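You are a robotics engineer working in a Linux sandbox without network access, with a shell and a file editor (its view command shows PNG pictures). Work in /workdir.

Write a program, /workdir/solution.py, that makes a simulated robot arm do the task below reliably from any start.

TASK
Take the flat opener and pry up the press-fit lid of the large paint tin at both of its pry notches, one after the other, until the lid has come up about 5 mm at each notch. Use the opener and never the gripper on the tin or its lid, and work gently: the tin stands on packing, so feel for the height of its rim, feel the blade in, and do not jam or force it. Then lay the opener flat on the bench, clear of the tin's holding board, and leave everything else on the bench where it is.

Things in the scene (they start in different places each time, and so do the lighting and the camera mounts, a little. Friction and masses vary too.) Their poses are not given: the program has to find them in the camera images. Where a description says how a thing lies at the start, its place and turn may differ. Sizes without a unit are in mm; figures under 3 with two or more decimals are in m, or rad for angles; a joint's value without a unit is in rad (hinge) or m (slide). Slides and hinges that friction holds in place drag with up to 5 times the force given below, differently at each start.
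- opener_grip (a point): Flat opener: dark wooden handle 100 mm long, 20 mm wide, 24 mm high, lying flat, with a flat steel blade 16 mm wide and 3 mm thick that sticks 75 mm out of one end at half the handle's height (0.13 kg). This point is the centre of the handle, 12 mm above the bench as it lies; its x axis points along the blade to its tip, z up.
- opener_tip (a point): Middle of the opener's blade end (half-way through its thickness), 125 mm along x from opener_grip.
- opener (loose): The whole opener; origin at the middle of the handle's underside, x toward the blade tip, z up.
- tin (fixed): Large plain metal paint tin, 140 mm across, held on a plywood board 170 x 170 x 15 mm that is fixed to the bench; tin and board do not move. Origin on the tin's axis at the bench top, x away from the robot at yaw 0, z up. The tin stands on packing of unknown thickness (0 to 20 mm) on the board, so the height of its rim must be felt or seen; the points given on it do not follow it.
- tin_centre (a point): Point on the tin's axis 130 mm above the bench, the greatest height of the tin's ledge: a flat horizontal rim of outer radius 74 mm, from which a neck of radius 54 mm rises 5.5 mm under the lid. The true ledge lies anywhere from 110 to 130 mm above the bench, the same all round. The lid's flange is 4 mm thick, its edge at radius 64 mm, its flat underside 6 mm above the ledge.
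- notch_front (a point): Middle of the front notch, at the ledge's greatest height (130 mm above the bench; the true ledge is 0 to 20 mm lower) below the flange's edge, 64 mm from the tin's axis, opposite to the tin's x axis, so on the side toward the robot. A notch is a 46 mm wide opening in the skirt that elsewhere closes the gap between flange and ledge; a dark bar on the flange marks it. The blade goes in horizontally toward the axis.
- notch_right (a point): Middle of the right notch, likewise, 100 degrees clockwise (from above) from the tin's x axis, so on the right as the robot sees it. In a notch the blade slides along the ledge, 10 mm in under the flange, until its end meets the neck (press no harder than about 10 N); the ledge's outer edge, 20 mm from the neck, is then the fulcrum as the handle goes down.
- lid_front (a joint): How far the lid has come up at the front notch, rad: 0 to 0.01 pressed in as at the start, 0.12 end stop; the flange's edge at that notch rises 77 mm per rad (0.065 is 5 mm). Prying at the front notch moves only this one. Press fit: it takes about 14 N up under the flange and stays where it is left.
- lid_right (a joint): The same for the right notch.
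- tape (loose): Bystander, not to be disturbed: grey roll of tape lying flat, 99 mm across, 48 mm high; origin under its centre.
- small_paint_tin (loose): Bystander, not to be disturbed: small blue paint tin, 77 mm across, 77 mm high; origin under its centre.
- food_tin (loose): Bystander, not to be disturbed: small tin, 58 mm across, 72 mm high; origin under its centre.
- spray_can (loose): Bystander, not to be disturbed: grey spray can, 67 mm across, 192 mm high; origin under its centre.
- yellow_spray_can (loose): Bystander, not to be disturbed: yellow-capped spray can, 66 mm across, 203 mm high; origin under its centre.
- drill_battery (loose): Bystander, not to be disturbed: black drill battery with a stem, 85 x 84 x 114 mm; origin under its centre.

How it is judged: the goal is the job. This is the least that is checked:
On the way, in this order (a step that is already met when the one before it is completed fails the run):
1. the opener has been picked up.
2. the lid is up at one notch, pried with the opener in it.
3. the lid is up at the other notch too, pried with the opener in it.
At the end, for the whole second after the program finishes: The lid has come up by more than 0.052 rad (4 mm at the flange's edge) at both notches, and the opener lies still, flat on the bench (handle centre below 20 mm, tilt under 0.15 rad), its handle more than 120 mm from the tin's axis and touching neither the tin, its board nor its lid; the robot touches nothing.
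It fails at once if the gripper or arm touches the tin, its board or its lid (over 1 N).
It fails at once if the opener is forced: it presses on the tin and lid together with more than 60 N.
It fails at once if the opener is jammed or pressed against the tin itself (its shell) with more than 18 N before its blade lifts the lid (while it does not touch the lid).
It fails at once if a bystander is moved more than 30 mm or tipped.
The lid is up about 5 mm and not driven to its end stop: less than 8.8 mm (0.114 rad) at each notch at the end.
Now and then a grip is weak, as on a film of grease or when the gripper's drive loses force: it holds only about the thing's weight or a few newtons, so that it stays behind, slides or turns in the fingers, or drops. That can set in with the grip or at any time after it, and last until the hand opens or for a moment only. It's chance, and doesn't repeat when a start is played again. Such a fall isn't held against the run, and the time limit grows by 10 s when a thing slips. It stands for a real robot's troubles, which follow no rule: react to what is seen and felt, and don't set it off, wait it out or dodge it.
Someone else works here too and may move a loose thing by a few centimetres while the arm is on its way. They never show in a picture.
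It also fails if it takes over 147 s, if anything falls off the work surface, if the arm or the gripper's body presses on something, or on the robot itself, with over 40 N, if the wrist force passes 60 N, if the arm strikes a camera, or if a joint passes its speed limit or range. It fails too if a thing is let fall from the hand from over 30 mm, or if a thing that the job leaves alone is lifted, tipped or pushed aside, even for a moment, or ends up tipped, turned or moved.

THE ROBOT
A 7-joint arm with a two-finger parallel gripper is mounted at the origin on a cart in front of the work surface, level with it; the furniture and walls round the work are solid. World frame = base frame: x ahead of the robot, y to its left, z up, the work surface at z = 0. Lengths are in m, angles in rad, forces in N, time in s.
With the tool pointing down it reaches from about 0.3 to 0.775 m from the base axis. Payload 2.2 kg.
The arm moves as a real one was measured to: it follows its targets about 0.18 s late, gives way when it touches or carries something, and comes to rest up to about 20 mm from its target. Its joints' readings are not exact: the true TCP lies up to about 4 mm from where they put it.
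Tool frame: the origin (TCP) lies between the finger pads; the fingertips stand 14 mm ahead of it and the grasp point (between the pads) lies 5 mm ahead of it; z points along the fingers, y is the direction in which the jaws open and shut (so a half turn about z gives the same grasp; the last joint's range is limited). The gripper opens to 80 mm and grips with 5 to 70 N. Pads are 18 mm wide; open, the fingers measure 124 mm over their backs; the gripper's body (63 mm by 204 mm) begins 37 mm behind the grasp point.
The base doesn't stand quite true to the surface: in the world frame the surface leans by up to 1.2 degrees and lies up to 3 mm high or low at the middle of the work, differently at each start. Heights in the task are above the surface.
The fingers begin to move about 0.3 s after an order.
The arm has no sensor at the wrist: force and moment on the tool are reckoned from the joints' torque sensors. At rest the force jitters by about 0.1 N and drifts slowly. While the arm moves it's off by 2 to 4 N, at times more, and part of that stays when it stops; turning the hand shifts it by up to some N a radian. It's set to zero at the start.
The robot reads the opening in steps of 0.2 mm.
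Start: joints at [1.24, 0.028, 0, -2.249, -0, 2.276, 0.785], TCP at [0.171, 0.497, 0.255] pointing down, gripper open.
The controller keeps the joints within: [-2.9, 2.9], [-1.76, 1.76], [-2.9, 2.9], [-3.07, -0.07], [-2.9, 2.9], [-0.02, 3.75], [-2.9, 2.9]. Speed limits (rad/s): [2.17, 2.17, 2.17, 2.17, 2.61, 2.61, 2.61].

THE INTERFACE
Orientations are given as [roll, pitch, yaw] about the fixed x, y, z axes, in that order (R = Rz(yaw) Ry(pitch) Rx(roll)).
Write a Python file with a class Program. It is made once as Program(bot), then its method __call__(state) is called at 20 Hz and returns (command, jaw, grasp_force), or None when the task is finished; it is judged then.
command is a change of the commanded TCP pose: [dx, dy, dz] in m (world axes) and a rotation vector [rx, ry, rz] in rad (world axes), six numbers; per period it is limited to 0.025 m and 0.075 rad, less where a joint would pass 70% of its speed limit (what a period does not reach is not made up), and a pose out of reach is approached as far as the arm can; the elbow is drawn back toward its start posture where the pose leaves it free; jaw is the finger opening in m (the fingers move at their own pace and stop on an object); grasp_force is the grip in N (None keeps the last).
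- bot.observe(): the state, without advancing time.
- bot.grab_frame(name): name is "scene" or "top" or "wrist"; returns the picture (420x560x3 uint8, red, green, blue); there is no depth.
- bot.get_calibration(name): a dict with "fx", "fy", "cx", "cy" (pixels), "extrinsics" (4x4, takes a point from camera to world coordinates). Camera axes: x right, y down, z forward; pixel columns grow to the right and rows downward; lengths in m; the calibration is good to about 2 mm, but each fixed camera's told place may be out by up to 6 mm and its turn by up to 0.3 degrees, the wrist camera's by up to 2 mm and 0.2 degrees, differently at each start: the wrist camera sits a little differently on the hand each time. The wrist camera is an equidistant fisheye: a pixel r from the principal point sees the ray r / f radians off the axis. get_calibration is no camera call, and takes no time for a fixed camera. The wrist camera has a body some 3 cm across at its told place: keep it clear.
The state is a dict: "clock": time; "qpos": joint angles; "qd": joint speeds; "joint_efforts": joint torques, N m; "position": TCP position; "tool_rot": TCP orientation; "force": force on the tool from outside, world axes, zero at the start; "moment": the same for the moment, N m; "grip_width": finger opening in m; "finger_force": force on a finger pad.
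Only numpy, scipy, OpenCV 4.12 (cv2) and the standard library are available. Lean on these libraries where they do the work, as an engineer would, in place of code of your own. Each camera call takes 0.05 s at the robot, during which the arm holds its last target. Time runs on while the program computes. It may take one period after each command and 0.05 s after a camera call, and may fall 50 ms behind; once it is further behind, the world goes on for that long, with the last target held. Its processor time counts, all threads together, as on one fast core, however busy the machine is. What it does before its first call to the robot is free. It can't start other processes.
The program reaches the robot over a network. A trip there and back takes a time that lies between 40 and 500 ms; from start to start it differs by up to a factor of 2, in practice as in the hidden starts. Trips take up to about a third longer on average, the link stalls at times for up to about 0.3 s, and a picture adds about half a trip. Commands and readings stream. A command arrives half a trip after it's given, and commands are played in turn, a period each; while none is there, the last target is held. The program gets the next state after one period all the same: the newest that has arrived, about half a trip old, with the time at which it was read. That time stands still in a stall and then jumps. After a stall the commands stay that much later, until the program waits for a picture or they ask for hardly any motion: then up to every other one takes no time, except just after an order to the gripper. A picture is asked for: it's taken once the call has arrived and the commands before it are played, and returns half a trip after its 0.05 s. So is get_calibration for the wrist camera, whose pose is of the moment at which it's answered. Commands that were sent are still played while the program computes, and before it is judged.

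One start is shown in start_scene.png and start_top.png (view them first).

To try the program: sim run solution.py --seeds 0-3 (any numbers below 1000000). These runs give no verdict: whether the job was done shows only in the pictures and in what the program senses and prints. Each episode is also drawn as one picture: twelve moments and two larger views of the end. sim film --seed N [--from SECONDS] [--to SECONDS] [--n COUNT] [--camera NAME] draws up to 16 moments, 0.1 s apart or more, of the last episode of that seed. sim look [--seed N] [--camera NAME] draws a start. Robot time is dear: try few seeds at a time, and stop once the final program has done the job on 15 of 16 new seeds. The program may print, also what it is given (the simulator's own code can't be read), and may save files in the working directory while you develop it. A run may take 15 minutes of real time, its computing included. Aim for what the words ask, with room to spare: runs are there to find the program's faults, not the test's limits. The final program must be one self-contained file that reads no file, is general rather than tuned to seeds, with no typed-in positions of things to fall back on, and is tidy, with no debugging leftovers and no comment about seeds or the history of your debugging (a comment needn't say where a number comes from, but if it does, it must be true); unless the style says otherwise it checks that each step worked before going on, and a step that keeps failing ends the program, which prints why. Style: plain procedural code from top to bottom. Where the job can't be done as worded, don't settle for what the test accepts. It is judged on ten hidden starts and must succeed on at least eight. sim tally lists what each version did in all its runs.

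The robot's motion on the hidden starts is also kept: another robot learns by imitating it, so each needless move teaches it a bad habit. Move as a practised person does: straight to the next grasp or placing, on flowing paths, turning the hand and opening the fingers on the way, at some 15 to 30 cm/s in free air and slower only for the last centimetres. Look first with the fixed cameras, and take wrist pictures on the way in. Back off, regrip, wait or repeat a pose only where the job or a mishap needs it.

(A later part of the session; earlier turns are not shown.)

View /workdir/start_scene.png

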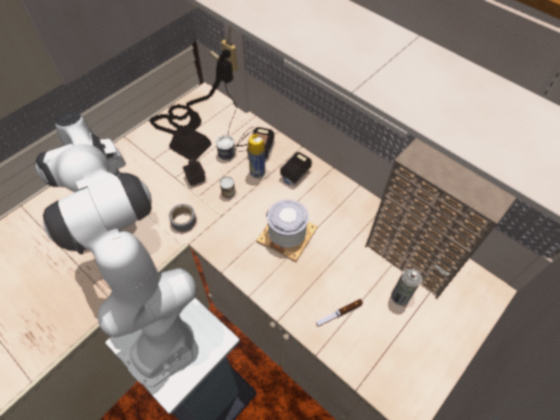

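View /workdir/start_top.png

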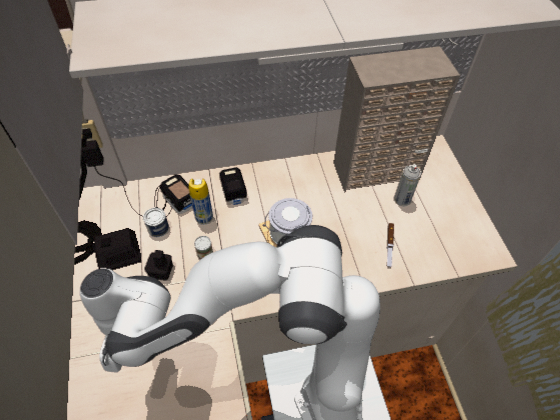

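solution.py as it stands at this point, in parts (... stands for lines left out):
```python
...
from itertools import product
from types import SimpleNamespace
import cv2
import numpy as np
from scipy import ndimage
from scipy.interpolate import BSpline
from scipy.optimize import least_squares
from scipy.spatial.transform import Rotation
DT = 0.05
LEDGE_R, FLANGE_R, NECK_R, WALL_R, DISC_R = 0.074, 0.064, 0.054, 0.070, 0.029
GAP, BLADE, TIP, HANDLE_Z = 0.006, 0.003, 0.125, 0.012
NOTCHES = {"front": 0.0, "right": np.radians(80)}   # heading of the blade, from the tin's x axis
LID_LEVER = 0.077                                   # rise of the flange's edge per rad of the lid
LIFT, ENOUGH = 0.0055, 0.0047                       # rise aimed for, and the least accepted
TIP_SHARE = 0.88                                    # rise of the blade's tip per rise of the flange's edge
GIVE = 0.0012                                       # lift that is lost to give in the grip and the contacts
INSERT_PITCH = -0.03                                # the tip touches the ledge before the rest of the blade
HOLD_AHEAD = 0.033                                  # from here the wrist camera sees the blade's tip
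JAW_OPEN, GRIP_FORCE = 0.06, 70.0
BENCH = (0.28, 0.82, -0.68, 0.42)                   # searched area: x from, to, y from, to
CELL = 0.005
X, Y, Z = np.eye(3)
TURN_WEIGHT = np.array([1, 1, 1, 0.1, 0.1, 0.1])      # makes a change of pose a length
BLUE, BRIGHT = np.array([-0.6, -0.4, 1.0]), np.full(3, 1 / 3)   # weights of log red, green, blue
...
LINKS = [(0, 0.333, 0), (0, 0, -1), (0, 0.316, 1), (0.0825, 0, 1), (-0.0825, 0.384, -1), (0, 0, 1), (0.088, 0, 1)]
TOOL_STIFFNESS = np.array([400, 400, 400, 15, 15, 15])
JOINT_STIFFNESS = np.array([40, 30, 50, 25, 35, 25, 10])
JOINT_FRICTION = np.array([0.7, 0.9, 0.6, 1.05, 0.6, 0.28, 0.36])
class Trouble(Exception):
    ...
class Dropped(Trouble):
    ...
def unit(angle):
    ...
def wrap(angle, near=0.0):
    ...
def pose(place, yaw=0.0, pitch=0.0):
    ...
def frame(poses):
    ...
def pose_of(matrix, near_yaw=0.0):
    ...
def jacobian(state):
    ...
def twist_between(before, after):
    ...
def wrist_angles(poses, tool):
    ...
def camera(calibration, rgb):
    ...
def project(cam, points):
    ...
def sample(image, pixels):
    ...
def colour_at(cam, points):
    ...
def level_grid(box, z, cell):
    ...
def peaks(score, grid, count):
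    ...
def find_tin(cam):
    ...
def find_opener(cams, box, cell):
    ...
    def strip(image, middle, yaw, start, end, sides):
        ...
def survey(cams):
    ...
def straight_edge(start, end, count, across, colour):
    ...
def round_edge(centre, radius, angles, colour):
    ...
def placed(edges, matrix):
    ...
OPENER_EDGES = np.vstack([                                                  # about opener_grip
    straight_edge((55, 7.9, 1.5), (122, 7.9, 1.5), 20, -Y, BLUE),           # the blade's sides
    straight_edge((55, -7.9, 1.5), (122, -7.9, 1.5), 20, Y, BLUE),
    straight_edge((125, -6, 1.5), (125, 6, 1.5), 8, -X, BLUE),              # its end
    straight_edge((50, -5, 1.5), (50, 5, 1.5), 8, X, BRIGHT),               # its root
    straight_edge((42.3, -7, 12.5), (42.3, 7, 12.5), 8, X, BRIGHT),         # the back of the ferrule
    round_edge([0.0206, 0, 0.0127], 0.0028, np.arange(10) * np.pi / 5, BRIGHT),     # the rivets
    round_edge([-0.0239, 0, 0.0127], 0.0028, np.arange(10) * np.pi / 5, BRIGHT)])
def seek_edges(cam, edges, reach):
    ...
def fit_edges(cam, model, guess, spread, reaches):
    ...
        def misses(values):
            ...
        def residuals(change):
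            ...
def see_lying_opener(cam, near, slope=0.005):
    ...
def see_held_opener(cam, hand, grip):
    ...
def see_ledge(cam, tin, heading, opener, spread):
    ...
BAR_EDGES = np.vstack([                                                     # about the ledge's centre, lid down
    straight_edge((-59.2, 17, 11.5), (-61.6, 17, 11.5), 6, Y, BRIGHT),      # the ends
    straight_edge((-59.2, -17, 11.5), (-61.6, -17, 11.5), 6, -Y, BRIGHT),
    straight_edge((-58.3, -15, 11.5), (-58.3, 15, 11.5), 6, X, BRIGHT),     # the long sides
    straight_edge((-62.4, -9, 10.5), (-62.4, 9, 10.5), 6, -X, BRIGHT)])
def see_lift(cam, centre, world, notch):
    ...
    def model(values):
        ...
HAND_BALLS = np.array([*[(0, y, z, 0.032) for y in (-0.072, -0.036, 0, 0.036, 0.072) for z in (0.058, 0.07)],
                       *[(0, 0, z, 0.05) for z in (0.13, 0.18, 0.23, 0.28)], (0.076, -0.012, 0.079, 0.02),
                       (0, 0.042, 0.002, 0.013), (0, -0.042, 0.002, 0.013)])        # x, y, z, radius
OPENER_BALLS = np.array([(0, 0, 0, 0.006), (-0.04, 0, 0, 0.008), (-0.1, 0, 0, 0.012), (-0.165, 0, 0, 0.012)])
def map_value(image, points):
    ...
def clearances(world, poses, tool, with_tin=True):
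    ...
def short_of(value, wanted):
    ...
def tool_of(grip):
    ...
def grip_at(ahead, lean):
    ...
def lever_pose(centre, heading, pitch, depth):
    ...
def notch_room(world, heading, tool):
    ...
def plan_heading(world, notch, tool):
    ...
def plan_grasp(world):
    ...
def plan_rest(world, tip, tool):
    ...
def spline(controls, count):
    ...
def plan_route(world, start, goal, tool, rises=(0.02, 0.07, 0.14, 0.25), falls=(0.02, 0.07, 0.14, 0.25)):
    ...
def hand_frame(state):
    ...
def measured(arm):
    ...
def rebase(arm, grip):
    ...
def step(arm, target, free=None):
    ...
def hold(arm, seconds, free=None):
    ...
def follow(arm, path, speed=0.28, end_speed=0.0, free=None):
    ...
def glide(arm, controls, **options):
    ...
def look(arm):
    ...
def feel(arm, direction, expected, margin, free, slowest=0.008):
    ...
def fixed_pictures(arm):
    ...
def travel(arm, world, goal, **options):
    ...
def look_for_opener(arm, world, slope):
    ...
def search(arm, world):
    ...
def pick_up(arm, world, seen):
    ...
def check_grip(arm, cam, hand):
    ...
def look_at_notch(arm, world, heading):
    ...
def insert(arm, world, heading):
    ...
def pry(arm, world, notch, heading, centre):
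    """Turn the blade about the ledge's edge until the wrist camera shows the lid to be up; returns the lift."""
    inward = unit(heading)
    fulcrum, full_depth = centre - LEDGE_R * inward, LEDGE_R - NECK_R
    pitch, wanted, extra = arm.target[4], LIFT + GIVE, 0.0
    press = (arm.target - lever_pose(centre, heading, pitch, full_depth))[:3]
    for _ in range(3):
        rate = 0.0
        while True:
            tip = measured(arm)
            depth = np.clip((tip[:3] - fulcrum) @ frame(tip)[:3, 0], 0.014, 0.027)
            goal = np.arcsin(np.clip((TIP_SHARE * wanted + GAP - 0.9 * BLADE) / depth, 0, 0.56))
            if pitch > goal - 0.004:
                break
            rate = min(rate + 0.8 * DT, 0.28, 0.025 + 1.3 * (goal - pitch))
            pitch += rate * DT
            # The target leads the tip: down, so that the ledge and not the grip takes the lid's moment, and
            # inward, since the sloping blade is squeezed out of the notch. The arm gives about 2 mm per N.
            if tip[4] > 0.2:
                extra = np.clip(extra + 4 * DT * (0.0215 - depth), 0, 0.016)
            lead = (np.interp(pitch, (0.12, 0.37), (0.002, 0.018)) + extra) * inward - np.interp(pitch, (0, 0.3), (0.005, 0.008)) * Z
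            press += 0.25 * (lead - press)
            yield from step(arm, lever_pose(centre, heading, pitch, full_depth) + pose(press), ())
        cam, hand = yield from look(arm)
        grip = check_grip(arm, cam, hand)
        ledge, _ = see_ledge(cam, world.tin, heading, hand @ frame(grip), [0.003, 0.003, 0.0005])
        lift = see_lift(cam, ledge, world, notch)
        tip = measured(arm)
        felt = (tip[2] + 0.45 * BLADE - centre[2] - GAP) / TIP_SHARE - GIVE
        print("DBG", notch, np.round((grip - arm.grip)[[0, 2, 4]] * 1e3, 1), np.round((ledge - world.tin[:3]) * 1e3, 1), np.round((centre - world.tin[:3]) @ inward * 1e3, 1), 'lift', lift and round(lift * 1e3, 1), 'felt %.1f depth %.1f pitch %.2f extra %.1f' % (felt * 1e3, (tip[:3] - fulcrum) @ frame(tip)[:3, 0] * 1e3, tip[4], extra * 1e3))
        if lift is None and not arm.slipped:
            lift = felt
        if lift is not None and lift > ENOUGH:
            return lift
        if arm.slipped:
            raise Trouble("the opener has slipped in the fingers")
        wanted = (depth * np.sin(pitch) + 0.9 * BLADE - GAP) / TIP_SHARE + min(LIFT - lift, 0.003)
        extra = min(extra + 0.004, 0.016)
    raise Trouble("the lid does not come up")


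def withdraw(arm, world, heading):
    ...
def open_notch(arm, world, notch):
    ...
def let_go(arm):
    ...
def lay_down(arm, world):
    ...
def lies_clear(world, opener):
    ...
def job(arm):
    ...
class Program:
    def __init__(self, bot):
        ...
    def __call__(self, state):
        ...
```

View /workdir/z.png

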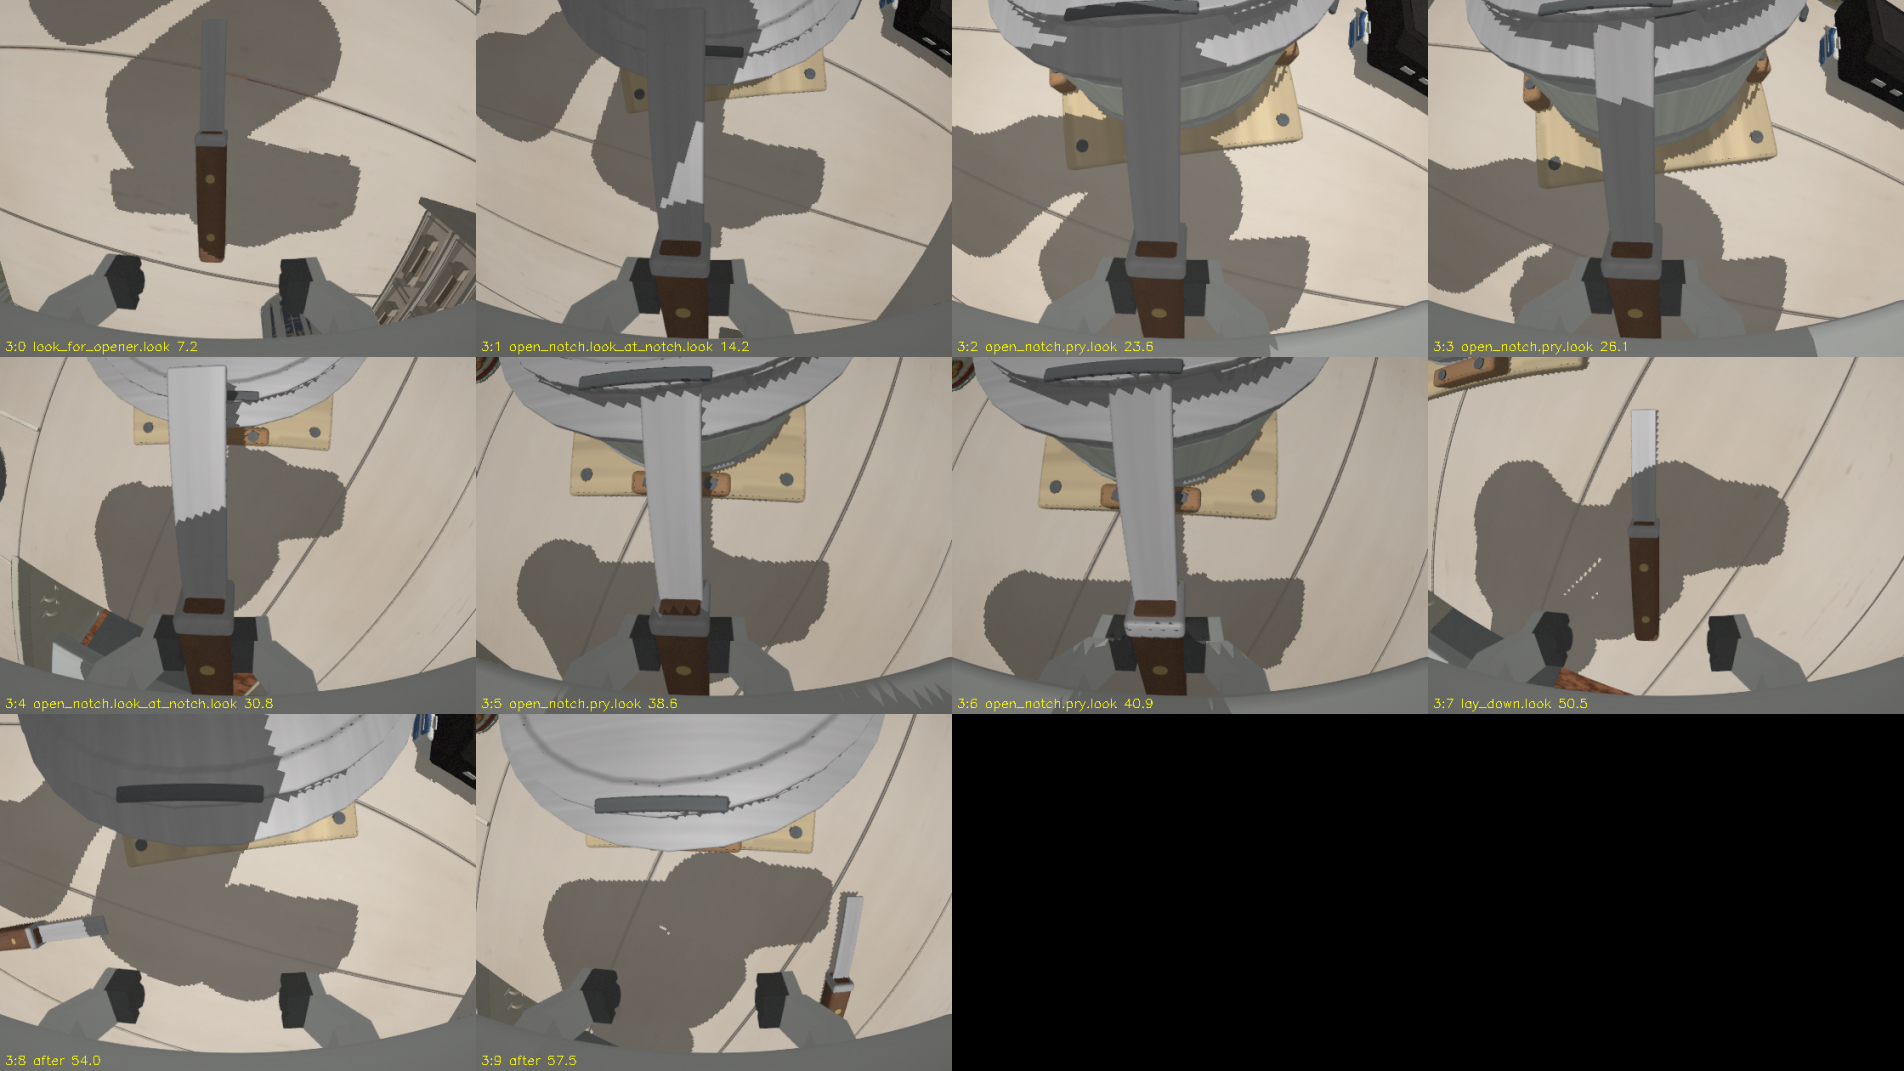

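```bash
cd /workdir && cat > t20.py <<'E'
import pickle,sys
from solution import *
np.set_printoptions(precision=1,suppress=True,linewidth=220)
ims=[]
for s in sys.argv[1:]:
  L,P=pickle.load(open('d/s%s.pkl'%s,'rb'));lifts={}
  for i,p in enumerate(P):
    if not('pry' in p['tag']): continue
    cam=camera(p['cal'],p['im']);h=pose_of(p['hand'])[3]
    n=min(NOTCHES,key=lambda n:abs(p['tin'][3]+NOTCHES[n]-h));h=p['tin'][3]+NOTCHES[n]
    g=see_held_opener(cam,p['hand'],p['grip'])
    op=p['hand']@frame(g);tip=pose_of(p['hand']@tool_of(g),h)
    w=SimpleNamespace(tin=p['tin'],lifts=lifts);print(s,i,n,'pitch %.2f'%tip[4],end=' ')
    R=np.array([unit(h),unit(h+np.pi/2),Z])
    for sp in ([.003,.003,.0005],[.01]*3):
      c,ok=see_ledge(cam,p['tin'],h,op,sp);l=see_lift(cam,c,w,n)
      t=R@(tip[:3]-c)*1e3
      print('| dc',R@(c-p['tin'][:3])*1e3,'tip',t,'pen %.1f'%(((74+t[0])*np.tan(tip[4])-t[2])*np.cos(tip[4])+1.5),'lift',l and round(l*1e3,1),end=' ')
    print()
    if l: lifts[n]=l
    im=(255*(p['im'][:130,110:370]/255.)**.75).astype('u1');im=cv2.resize(im,None,fx=2.4,fy=2.4,interpolation=cv2.INTER_CUBIC);cv2.putText(im,'%s:%d'%(s,i),(5,300),0,.8,(255,0,0),2);ims.append(im)
while len(ims)%3: ims.append(0*im)
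cv2.imwrite('z.png',np.vstack([np.hstack(ims[i:i+3]) for i in range(0,len(ims),3)])[...,::-1])
E
python3 t20.py 2 3 5
```

View /workdir/z.png

```text
2 2 right pitch 0.42 | dc [2.1 1.5 1.1] tip [-55.1  -3.2   7.6] pen 2.2 lift 1.9 | dc [2.1 1.4 1.4] tip [-55.1  -3.1   7.3] pen 2.5 lift 1.5 
2 3 right pitch 0.57 | dc [2.1 2.6 0.4] tip [-56.9  -3.8   9.1] pen 3.2 lift 4.9 | dc [2.  2.  1.5] tip [-56.8  -3.2   7.9] pen 4.2 lift 3.6 
2 5 front pitch 0.54 | dc [-2.1  2.3 -0.1] tip [-55.4   0.6  11.6] pen 1.1 lift 4.9 | dc [-2.2  2.3 -0.4] tip [-55.2   0.6  11.8] pen 1.0 lift 5.1 
3 2 right pitch 0.48 | dc [0.6 0.1 0.6] tip [-55.4  -1.4   9.3] pen 1.8 lift 3.1 | dc [-4.4 -6.8  8.6] tip [-50.4   5.5   1.3] pen 11.2 lift None 
3 3 right pitch 0.59 | dc [0.1 0.1 0.4] tip [-55.8  -1.   10.8] pen 2.7 lift None | dc [-5.  -5.9  6.4] tip [-50.8   5.1   4.8] pen 10.5 lift None 
3 5 front pitch 0.44 | dc [1.7 3.7 0.9] tip [-55.8  -4.4   9.5] pen 0.6 lift 1.8 | dc [1.8 3.5 1.8] tip [-55.9  -4.2   8.6] pen 1.4 lift 1.0 
3 6 front pitch 0.54 | dc [2.  4.4 0.9] tip [-55.1  -4.2  12.9] pen 0.1 lift 5.2 | dc [2.5 4.3 3.3] tip [-55.6  -4.1  10.5] pen 1.9 lift 3.0 
5 2 right pitch 0.43 | dc [2.2 1.4 0.6] tip [-57.8  -3.2   4.2] pen 4.5 lift 2.3 | dc [1.8 0.7 1.6] tip [-57.4  -2.4   3.2] pen 5.6 lift 1.2 
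5 3 right pitch 0.60 | dc [2.8 2.1 0.7] tip [-58.9  -3.8  10.5] pen 1.3 lift 4.6 | dc [1.6 0.5 2.9] tip [-57.7  -2.2   8.3] pen 3.8 lift 2.1 
5 4 right pitch 0.59 | dc [2.8 2.1 0.7] tip [-58.4  -3.7   9.9] pen 1.9 lift 4.6 | dc [1.6 0.5 2.9] tip [-57.2  -2.2   7.7] pen 4.4 lift 2.1 
5 6 right pitch 0.39 | dc [2.  1.4 0.9] tip [-53.7  -5.5   5. ] pen 4.5 lift 4.4 | dc [1.9 1.  1.6] tip [-53.6  -5.1   4.3] pen 5.2 lift 3.6 
5 7 right pitch 0.39 | dc [2.  1.5 1. ] tip [-53.7  -5.6   5. ] pen 4.6 lift 4.4 | dc [1.9 1.1 1.6] tip [-53.7  -5.2   4.4] pen 5.1 lift 3.6 
5 8 right pitch 0.43 | dc [2.  1.5 1. ] tip [-53.7  -5.5   6.7] pen 3.9 lift 4.7 | dc [1.9 1.2 1.5] tip [-53.6  -5.2   6.2] pen 4.4 lift 4.1 
5 10 front pitch 0.46 | dc [-1.4  4.4  0.7] tip [-55.5   0.6   9. ] pen 1.6 lift 3.1 | dc [-0.9  3.9  2.8] tip [-56.    1.1   7. ] pen 3.2 lift 1.2 
5 11 front pitch 0.67 | dc [-1.9  5.5  0.9] tip [-58.1  -0.4  12.3] pen 1.8 lift 6.3 | dc [-0.1  4.5 11.2] tip [-59.8   0.6   2. ] pen 8.8 lift None
```

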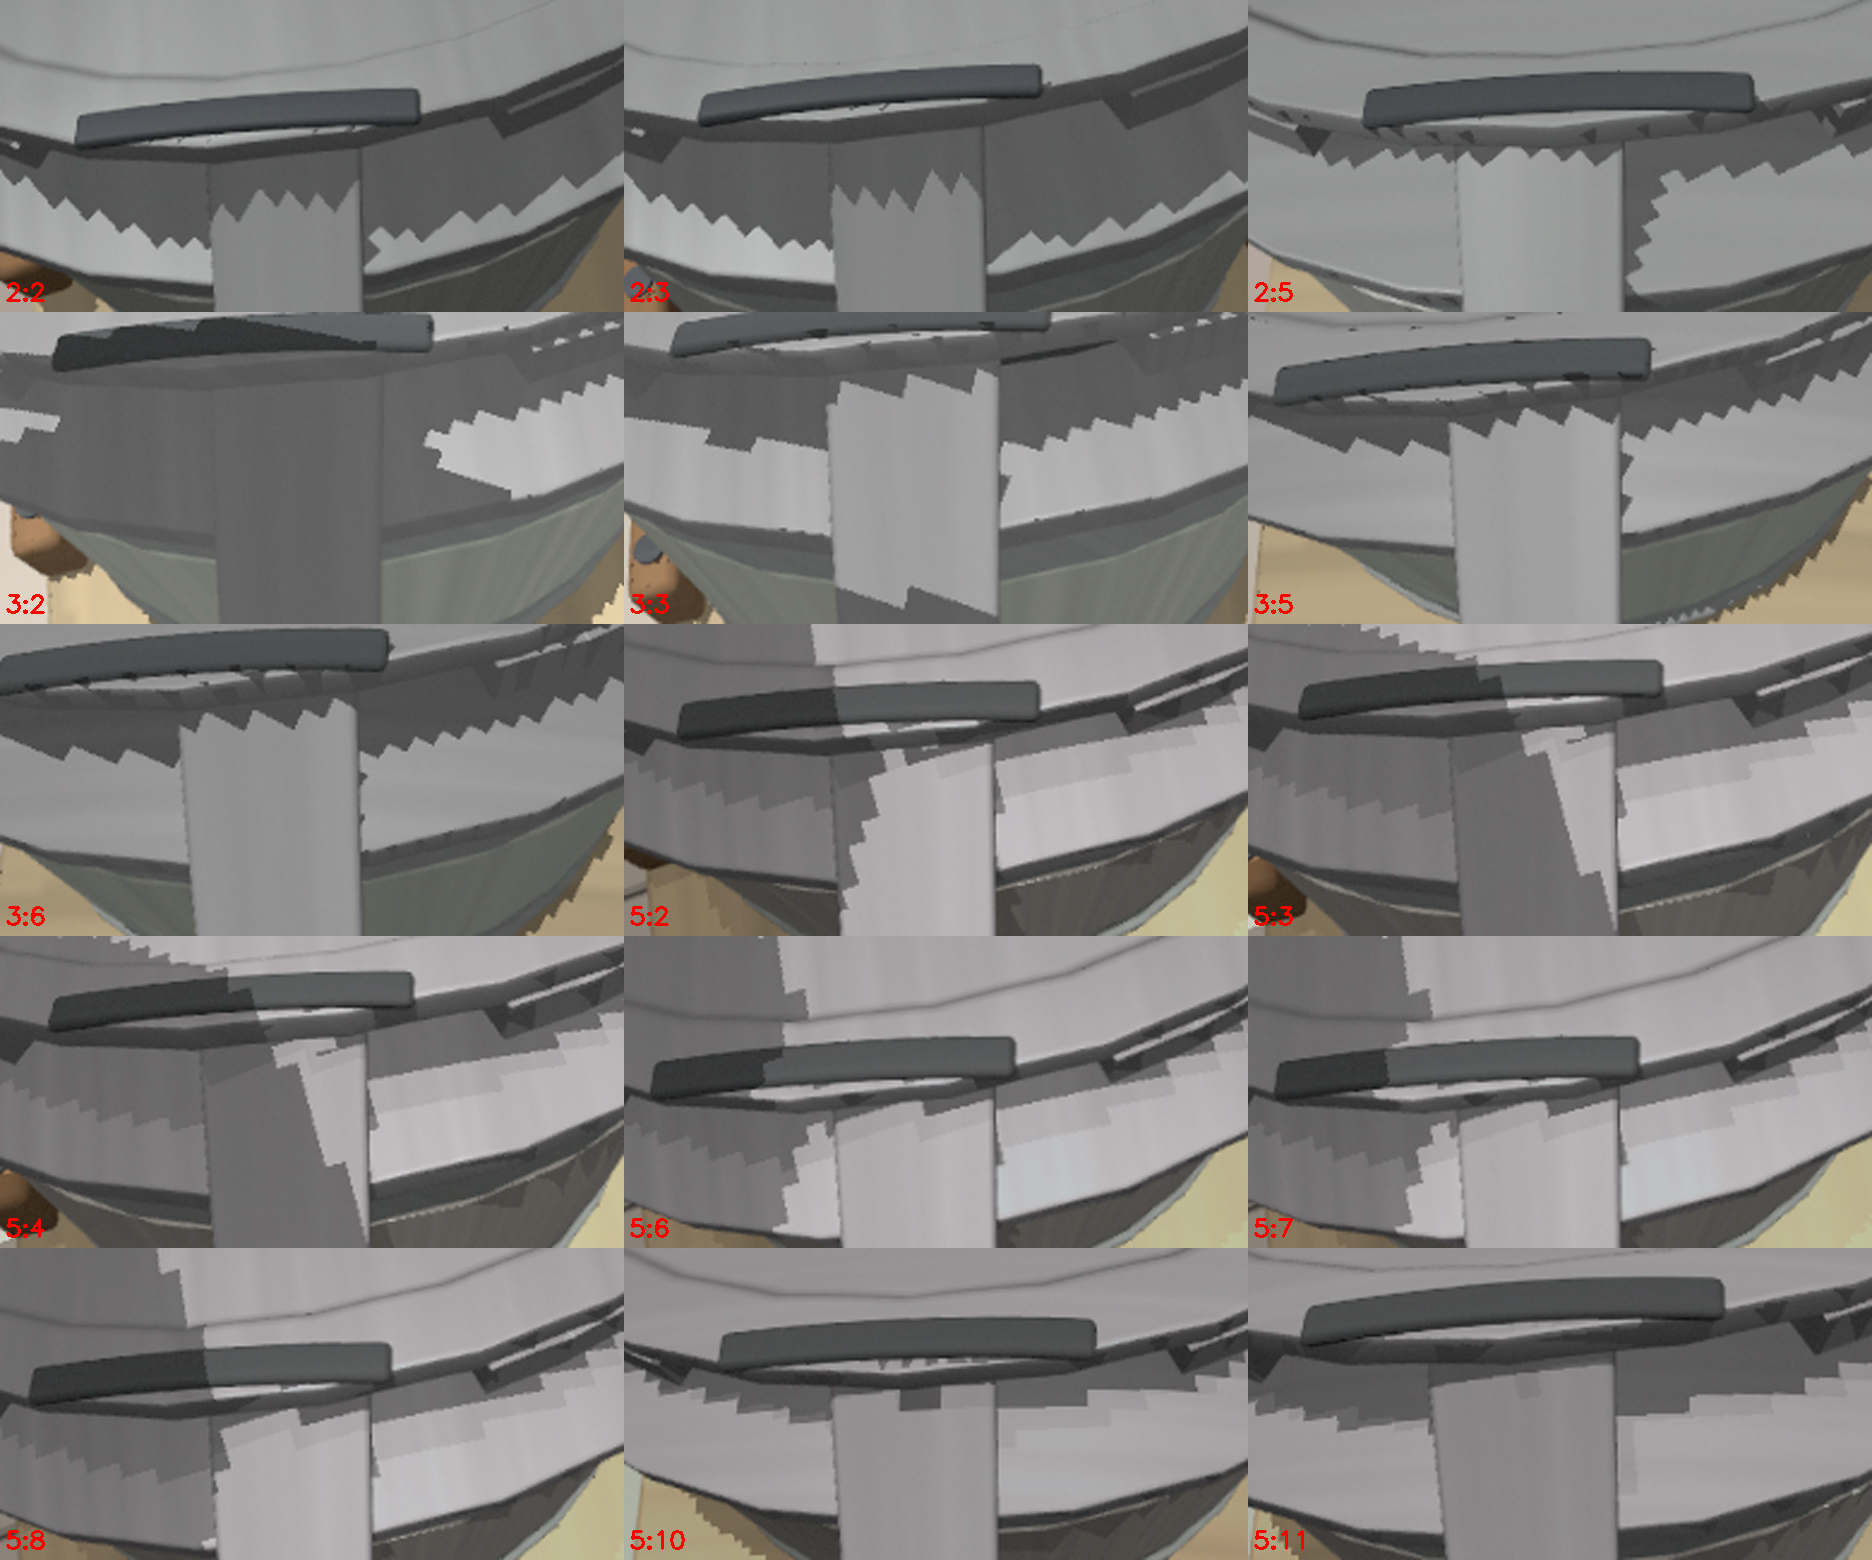

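```bash
cd /workdir && cat > t21.py <<'E'
import pickle,sys
from solution import *
np.set_printoptions(precision=2,suppress=True,linewidth=220)
for s in sys.argv[1:]:
  L,P=pickle.load(open('d/s%s.pkl'%s,'rb'))
  # reference point of the moment: torque changes at (nearly) fixed pose
  A=[];B=[]
  for a,b in zip(L,L[4:]):
    if np.abs(np.array(a['qpos'])-b['qpos']).max()<0.002 and np.linalg.norm(a['force']-b['force'])>1:
      J=jacobian(a);w=np.linalg.lstsq(J.T,np.array(b['joint_efforts'])-a['joint_efforts'],rcond=None)[0]
      A.append(np.r_[w]);B.append(np.r_[b['force']-a['force'],b['moment']-a['moment'],hand_frame(a)[:3,2]])
  A=np.array(A);B=np.array(B);print(s,len(A),'force gain',(A[:,:3]*B[:,:3]).sum()/(A[:,:3]**2).sum())
  for d in (-.21,-.1,0,.1,.16,.21,.26):
    M=B[:,3:6]+np.cross(d*B[:,6:],B[:,:3]);print(d,np.sqrt(((M+A[:,3:])**2).mean()).round(3),np.sqrt(((M-A[:,3:])**2).mean()).round(3))
E
python3 t21.py 2 3 5
```

```text
2 4 force gain -0.08267008174816011
-0.21 1.969 2.575
-0.1 2.02 2.467
0 2.077 2.375
0.1 2.142 2.289
0.16 2.185 2.24
0.21 2.223 2.202
0.26 2.263 2.165
3 11 force gain -0.21962544351881275
-0.21 2.372 1.739
-0.1 2.249 1.775
0 2.146 1.825
0.1 2.054 1.889
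0.16 2.003 1.935
0.21 1.965 1.976
0.26 1.929 2.021
5 23 force gain -0.2554836267091793
-0.21 1.769 1.57
-0.1 1.731 1.55
0 1.702 1.539
0.1 1.679 1.534
0.16 1.668 1.535
0.21 1.66 1.537
0.26 1.654 1.541
```

```bash
cd /workdir && cat > t22.py <<'E'
import pickle,sys
from solution import *
np.set_printoptions(precision=1,suppress=True,linewidth=220)
for s in sys.argv[1:]:
  L,P=pickle.load(open('d/s%s.pkl'%s,'rb'));nxt=None
  for i,l in enumerate(L):
    if 'look_at_notch.look' in l['tag']: base=l;nxt=-.05;first=True
    if 'pry' in l['tag'] or ('withdraw' in l['tag'] and 'pry' in L[i-1]['tag']):
      if l['meas'][4]>nxt or 'withdraw' in l['tag']:
        nxt=l['meas'][4]+.06
        h=l['target'][3];R=np.array([unit(h),unit(h+np.pi/2),Z]);H=hand_frame(l)
        ful=l['tin'][:3]-LEDGE_R*unit(h);F=l['force']-base['force'];M=l['moment']-base['moment']
        if first: print(s,'heading %.2f'%h);first=False
        out=[ (R@(M+np.cross(H[:3,3]+d*H[:3,2]-ful,F)))[1] for d in (.17,.21)]
        mg=(R@(M+np.cross(.21*H[:3,2]+.005*H[:3,2],F)))[1]
        print('  th %.2f T %.2f'%(l['meas'][4],l['target'][4]),'F',R@F,'couple %.2f %.2f grip M %.2f'%(*out,mg),'tip',R@(l['meas'][:3]-l['tin'][:3])*1e3)
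E
python3 t22.py 1 2 3 4 5
```

```text
1 heading -0.31
  th -0.03 T -0.03 F [-3.6 -0.   0.7] couple -0.61 -0.76 grip M -0.81 tip [-54.4  -0.7  -6.6]
  th 0.05 T 0.24 F [-4.1  1.5  7.1] couple -0.04 -0.25 grip M -0.80 tip [-53.9   2.4  -5.8]
  th 0.11 T 0.29 F [-5.8  0.8  7.4] couple 0.03 -0.23 grip M -0.83 tip [-53.6   3.   -5. ]
  th 0.17 T 0.33 F [-4.9 -0.5  8.5] couple 0.32 0.11 grip M -0.58 tip [-53.5   3.5  -3.9]
  th 0.24 T 0.36 F [-6.   0.   7.3] couple 0.22 -0.02 grip M -0.67 tip [-53.5   4.1  -2.4]
  th 0.31 T 0.37 F [-3.5  1.   3.7] couple 0.42 0.29 grip M -0.06 tip [-54.4   4.3  -0.7]
  th 0.37 T 0.39 F [-5.4 -0.9  6.6] couple 0.66 0.48 grip M -0.15 tip [-54.5   4.8  -0.8]
  th 0.39 T 0.39 F [-5.7 -1.2  6.8] couple 0.64 0.46 grip M -0.19 tip [-55.1   4.9  -0.9]
1 heading 1.09
  th -0.03 T -0.03 F [-1.  -2.7  6.1] couple -0.63 -0.76 grip M -1.18 tip [-53.4  -2.1   1.9]
  th 0.03 T 0.24 F [ 1.  -0.6  7. ] couple -0.46 -0.51 grip M -1.02 tip [-53.4  -2.7   2.9]
  th 0.10 T 0.29 F [ 1.2 -1.7  7.5] couple -0.30 -0.34 grip M -0.87 tip [-53.3  -3.3   3.9]
  th 0.17 T 0.34 F [-0.3 -1.3  8.5] couple -0.17 -0.25 grip M -0.85 tip [-53.2  -3.5   5. ]
  th 0.24 T 0.36 F [-1.4  0.1  9.1] couple 0.05 -0.06 grip M -0.70 tip [-53.3  -3.2   6.3]
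  th 0.30 T 0.38 F [-1.9 -0.2  8.1] couple 0.13 0.03 grip M -0.55 tip [-53.5  -2.9   7.5]
  th 0.37 T 0.40 F [-1.9 -2.7  5.6] couple 0.22 0.14 grip M -0.27 tip [-53.8  -2.5   9. ]
  th 0.39 T 0.39 F [-2.5 -2.3  5.6] couple 0.17 0.07 grip M -0.36 tip [-53.9  -2.4   9.1]
2 heading 0.81
  th -0.02 T -0.03 F [-1.6 -0.1  6.3] couple -0.04 -0.12 grip M -0.54 tip [-52.9  -2.2   1.4]
  th 0.04 T 0.22 F [ 0.  -0.1  3.8] couple 0.12 0.12 grip M -0.14 tip [-52.9  -2.2   2.5]
  th 0.11 T 0.28 F [-0.4  0.5  4.7] couple 0.23 0.22 grip M -0.10 tip [-52.9  -2.1   3.5]
  th 0.18 T 0.34 F [-1.6 -0.7  5.1] couple 0.32 0.28 grip M -0.07 tip [-52.8  -2.1   4.6]
  th 0.24 T 0.37 F [-2.4  0.5  8. ] couple 1.11 1.08 grip M 0.51 tip [-52.5  -2.2   5.8]
  th 0.30 T 0.40 F [-4.1  1.2  8.1] couple 1.19 1.11 grip M 0.50 tip [-52.7  -2.1   6.7]
  th 0.36 T 0.43 F [-6.6  2.6  9.1] couple 1.30 1.15 grip M 0.43 tip [-52.9  -2.1   7.4]
  th 0.42 T 0.44 F [-7.9  3.7  9.2] couple 1.23 1.06 grip M 0.28 tip [-53.2  -2.1   8.2]
  th 0.49 T 0.56 F [-10.    4.2   9. ] couple 1.24 1.02 grip M 0.18 tip [-53.7  -2.1   8.8]
  th 0.55 T 0.59 F [-11.2   2.6   9.1] couple 1.24 1.02 grip M 0.10 tip [-54.2  -1.9   9.5]
  th 0.58 T 0.59 F [-11.6   2.5   9.5] couple 1.36 1.15 grip M 0.18 tip [-54.6  -1.9  10. ]
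2 heading -0.59
  th -0.02 T -0.03 F [-3.5  1.9  3.9] couple -0.28 -0.43 grip M -0.69 tip [-54.6   1.6   0.1]
  th 0.05 T 0.26 F [-1.3  2.3  1.6] couple 0.05 0.00 grip M -0.11 tip [-54.9   2.4   2.1]
  th 0.11 T 0.32 F [-1.5  1.4  1. ] couple 0.11 0.06 grip M -0.02 tip [-55.3   1.3   3.5]
  th 0.17 T 0.36 F [-6.1  0.6  4.8] couple 0.16 -0.05 grip M -0.45 tip [-55.6   2.    3.4]
  th 0.24 T 0.41 F [-4.6  0.6  6.8] couple 0.82 0.70 grip M 0.15 tip [-56.5   2.    4.6]
  th 0.31 T 0.45 F [-4.2  1.1  5.6] couple 0.98 0.88 grip M 0.41 tip [-57.4   1.5   5.2]
  th 0.37 T 0.48 F [-9.9 -0.5  7.4] couple 1.03 0.75 grip M -0.00 tip [-57.7   0.9   5.4]
  th 0.43 T 0.51 F [-17.   -3.6   9.5] couple 1.10 0.62 grip M -0.54 tip [-55.6   3.4   3.2]
  th 0.45 T 0.51 F [-17.3  -1.2   9.6] couple 1.05 0.57 grip M -0.63 tip [-54.3   4.5   2.7]
3 heading 1.85
  th -0.03 T -0.03 F [-4.9 -2.   6.8] couple -0.45 -0.69 grip M -1.16 tip [-52.2  -3.4   0.2]
  th 0.03 T 0.31 F [-0.5 -1.1  6.9] couple -0.19 -0.23 grip M -0.76 tip [-52.6  -2.    1.6]
  th 0.10 T 0.35 F [-0.1 -1.8  6.2] couple -0.07 -0.08 grip M -0.55 tip [-52.8  -1.8   2.6]
  th 0.17 T 0.40 F [-1.5  0.1  8. ] couple 0.27 0.23 grip M -0.38 tip [-53.   -1.7   3.8]
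  th 0.25 T 0.43 F [-4.2 -1.   8.2] couple 0.51 0.38 grip M -0.29 tip [-53.3  -1.5   5.2]
  th 0.33 T 0.45 F [-5.3 -1.   9.7] couple 0.86 0.73 grip M -0.08 tip [-53.6  -1.3   6.2]
  th 0.39 T 0.47 F [-7.  -0.6  8.9] couple 0.90 0.72 grip M -0.09 tip [-53.9  -1.1   7. ]
  th 0.46 T 0.47 F [-7.8 -0.3  9.1] couple 1.03 0.84 grip M -0.02 tip [-54.   -1.1   7.8]
  th 0.52 T 0.58 F [-12.3  -0.7   8.3] couple 1.25 0.93 grip M -0.07 tip [-54.1  -0.8   8.3]
  th 0.57 T 0.58 F [-11.7  -0.6   8.3] couple 1.40 1.11 grip M 0.11 tip [-54.3  -1.5   8.9]
3 heading 0.45
  th -0.02 T -0.03 F [-4.8  0.8  4. ] couple -0.40 -0.61 grip M -0.89 tip [-53.6  -2.1  -0. ]
  th 0.05 T 0.29 F [-5.7  2.7  6.7] couple -0.12 -0.37 grip M -0.88 tip [-53.3  -1.8   1.3]
  th 0.13 T 0.35 F [-3.9  1.1  5.4] couple 0.05 -0.10 grip M -0.53 tip [-53.2  -1.6   3.1]
  th 0.20 T 0.38 F [-4.4 -0.1  3. ] couple 0.10 -0.06 grip M -0.34 tip [-53.1  -1.1   5.1]
  th 0.27 T 0.40 F [-7.7  1.6  9.4] couple 0.83 0.59 grip M -0.23 tip [-52.8  -1.    5.7]
  th 0.34 T 0.41 F [-10.7   2.2  12.1] couple 0.99 0.68 grip M -0.41 tip [-52.4  -1.    6.8]
  th 0.40 T 0.42 F [-11.   2.  12.] couple 1.08 0.76 grip M -0.34 tip [-52.2  -0.8   8.2]
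  th 0.49 T 0.50 F [-13.6   2.3  14.4] couple 1.02 0.69 grip M -0.68 tip [-51.1  -1.4   8.3]
4 heading -0.47
  th -0.03 T -0.03 F [-2.9 -1.5  5.5] couple -0.41 -0.60 grip M -0.98 tip [-53.4   1.8  -0.5]
  th 0.06 T 0.31 F [-3.6 -1.5  6. ] couple -0.17 -0.38 grip M -0.82 tip [-53.3   5.4   1.3]
  th 0.13 T 0.37 F [-4.1 -1.   7.1] couple 0.04 -0.17 grip M -0.71 tip [-53.3   6.6   2.6]
  th 0.20 T 0.41 F [-4.6  0.1  8.5] couple 0.37 0.14 grip M -0.53 tip [-53.5   7.4   4. ]
  th 0.26 T 0.43 F [-6.8 -0.6  8.4] couple 0.51 0.22 grip M -0.48 tip [-54.    7.9   5.4]
  th 0.34 T 0.45 F [-9.1 -0.5  8.5] couple 0.60 0.24 grip M -0.55 tip [-54.6   8.5   6.6]
  th 0.40 T 0.47 F [-7.5  0.   6.9] couple 0.76 0.48 grip M -0.17 tip [-55.6   8.8   8.4]
  th 0.47 T 0.47 F [-6.3  2.3  5.3] couple 0.88 0.65 grip M 0.12 tip [-56.7   9.    9.6]
  th 0.54 T 0.54 F [-8.9  0.6  8. ] couple 0.97 0.69 grip M -0.14 tip [-57.9   9.1  10. ]
4 heading 0.93
  th -0.03 T -0.03 F [-3.2 -0.5  4.8] couple -0.53 -0.71 grip M -1.04 tip [-54.   -4.5   1.4]
  th 0.04 T 0.33 F [-1.3  1.6  4.1] couple -0.35 -0.45 grip M -0.74 tip [-53.9  -5.2   2.8]
  th 0.11 T 0.37 F [-0.8  2.4  5.3] couple -0.12 -0.20 grip M -0.59 tip [-53.5  -5.9   3.9]
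  th 0.19 T 0.41 F [0.1 1.9 6.1] couple 0.25 0.22 grip M -0.22 tip [-53.4  -5.8   5.4]
  th 0.25 T 0.42 F [-0.5  1.8  6.2] couple 0.28 0.24 grip M -0.21 tip [-53.3  -5.5   6.3]
  th 0.31 T 0.43 F [-1.5  0.2  5.2] couple 0.30 0.24 grip M -0.15 tip [-53.4  -5.2   7.6]
  th 0.43 T 0.43 F [-0.5 -1.8  2. ] couple 0.31 0.30 grip M 0.15 tip [-55.   -3.3   9.6]
5 heading 1.31
  th -0.03 T -0.03 F [-2.7 -1.   0.8] couple -1.21 -1.32 grip M -1.36 tip [-53.2  -3.1   0.5]
  th 0.04 T 0.24 F [ 0.6 -3.1  2.6] couple -0.58 -0.57 grip M -0.75 tip [-53.3  -3.    1.7]
  th 0.10 T 0.31 F [ 0.4 -3.1  3.3] couple -0.40 -0.39 grip M -0.63 tip [-53.9  -2.7   2.7]
  th 0.17 T 0.35 F [-1.4 -1.9  3.4] couple -0.29 -0.34 grip M -0.60 tip [-54.1  -2.6   3.7]
  th 0.24 T 0.40 F [-3.4 -1.1  4.6] couple 0.08 -0.03 grip M -0.39 tip [-54.1  -2.4   4.8]
  th 0.31 T 0.43 F [-5.6 -2.2  5. ] couple 0.34 0.15 grip M -0.28 tip [-54.2  -2.3   6. ]
  th 0.37 T 0.45 F [-9.2 -1.2  6.3] couple 0.89 0.59 grip M -0.03 tip [-54.3  -2.1   6.9]
  th 0.43 T 0.46 F [-11.   -2.2   6.7] couple 1.01 0.66 grip M -0.05 tip [-54.3  -2.1   7.8]
  th 0.50 T 0.58 F [-14.4  -0.1   6.9] couple 1.08 0.64 grip M -0.23 tip [-54.5  -1.9   8.5]
  th 0.57 T 0.59 F [-17.1   0.8   7. ] couple 1.45 0.94 grip M -0.07 tip [-54.7  -2.    9.3]
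  th 0.57 T 0.59 F [-18.8   2.3   7. ] couple 1.61 1.04 grip M -0.04 tip [-54.6  -2.1   9.3]
5 heading 1.31
  th -0.03 T -0.03 F [ 0.1 -1.   1.8] couple -0.90 -0.91 grip M -1.03 tip [-53.6  -2.8   0.9]
  th 0.04 T 0.25 F [3.9 0.2 2.9] couple -0.53 -0.38 grip M -0.61 tip [-53.6  -2.8   2.1]
  th 0.11 T 0.30 F [3.6 1.2 4.1] couple -0.23 -0.09 grip M -0.38 tip [-53.6  -2.7   3.2]
  th 0.18 T 0.36 F [1.4 0.7 3.8] couple -0.16 -0.10 grip M -0.36 tip [-53.5  -2.5   4.3]
  th 0.25 T 0.39 F [-0.5  1.3  5.8] couple 0.27 0.28 grip M -0.13 tip [-53.4  -2.6   5.5]
  th 0.31 T 0.41 F [-1.9  1.7  6. ] couple 0.37 0.33 grip M -0.10 tip [-52.4  -3.5   6.8]
  th 0.37 T 0.41 F [-2.4  0.6  6. ] couple 0.31 0.27 grip M -0.16 tip [-50.4  -4.3   8.7]
  th 0.44 T 0.45 F [-4.6  0.9  8.1] couple 0.83 0.74 grip M 0.13 tip [-50.7  -4.2  10.4]
5 heading -0.09
  th -0.02 T -0.03 F [-3.3  1.8  4.6] couple -0.06 -0.22 grip M -0.52 tip [-54.8   0.   -0.3]
  th 0.05 T 0.25 F [-5.6 -0.4  7.4] couple 0.35 0.10 grip M -0.42 tip [-54.7   1.1   0.6]
  th 0.14 T 0.33 F [-7.4 -2.1  7.7] couple 0.63 0.34 grip M -0.24 tip [-54.7   2.3   2.3]
  th 0.20 T 0.36 F [-7.6 -1.6  7.9] couple 1.22 0.94 grip M 0.31 tip [-54.8   3.1   3.9]
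  th 0.27 T 0.40 F [-11.5  -2.2  11.2] couple 1.81 1.42 grip M 0.48 tip [-55.2   3.8   5.1]
  th 0.33 T 0.43 F [-14.9  -1.8  13.1] couple 2.04 1.56 grip M 0.38 tip [-55.6   4.3   5.9]
  th 0.39 T 0.45 F [-16.6  -0.8  11.7] couple 1.79 1.27 grip M 0.10 tip [-56.    4.7   6.7]
  th 0.45 T 0.54 F [-20.6  -0.3  11.9] couple 2.21 1.58 grip M 0.22 tip [-55.9   5.1   7. ]
  th 0.52 T 0.57 F [-19.8  -0.7  12. ] couple 2.26 1.70 grip M 0.25 tip [-54.7   5.4   4.6]
  th 0.55 T 0.57 F [-20.7  -0.4  13.4] couple 2.59 2.04 grip M 0.43 tip [-53.7   5.    3.3]
```

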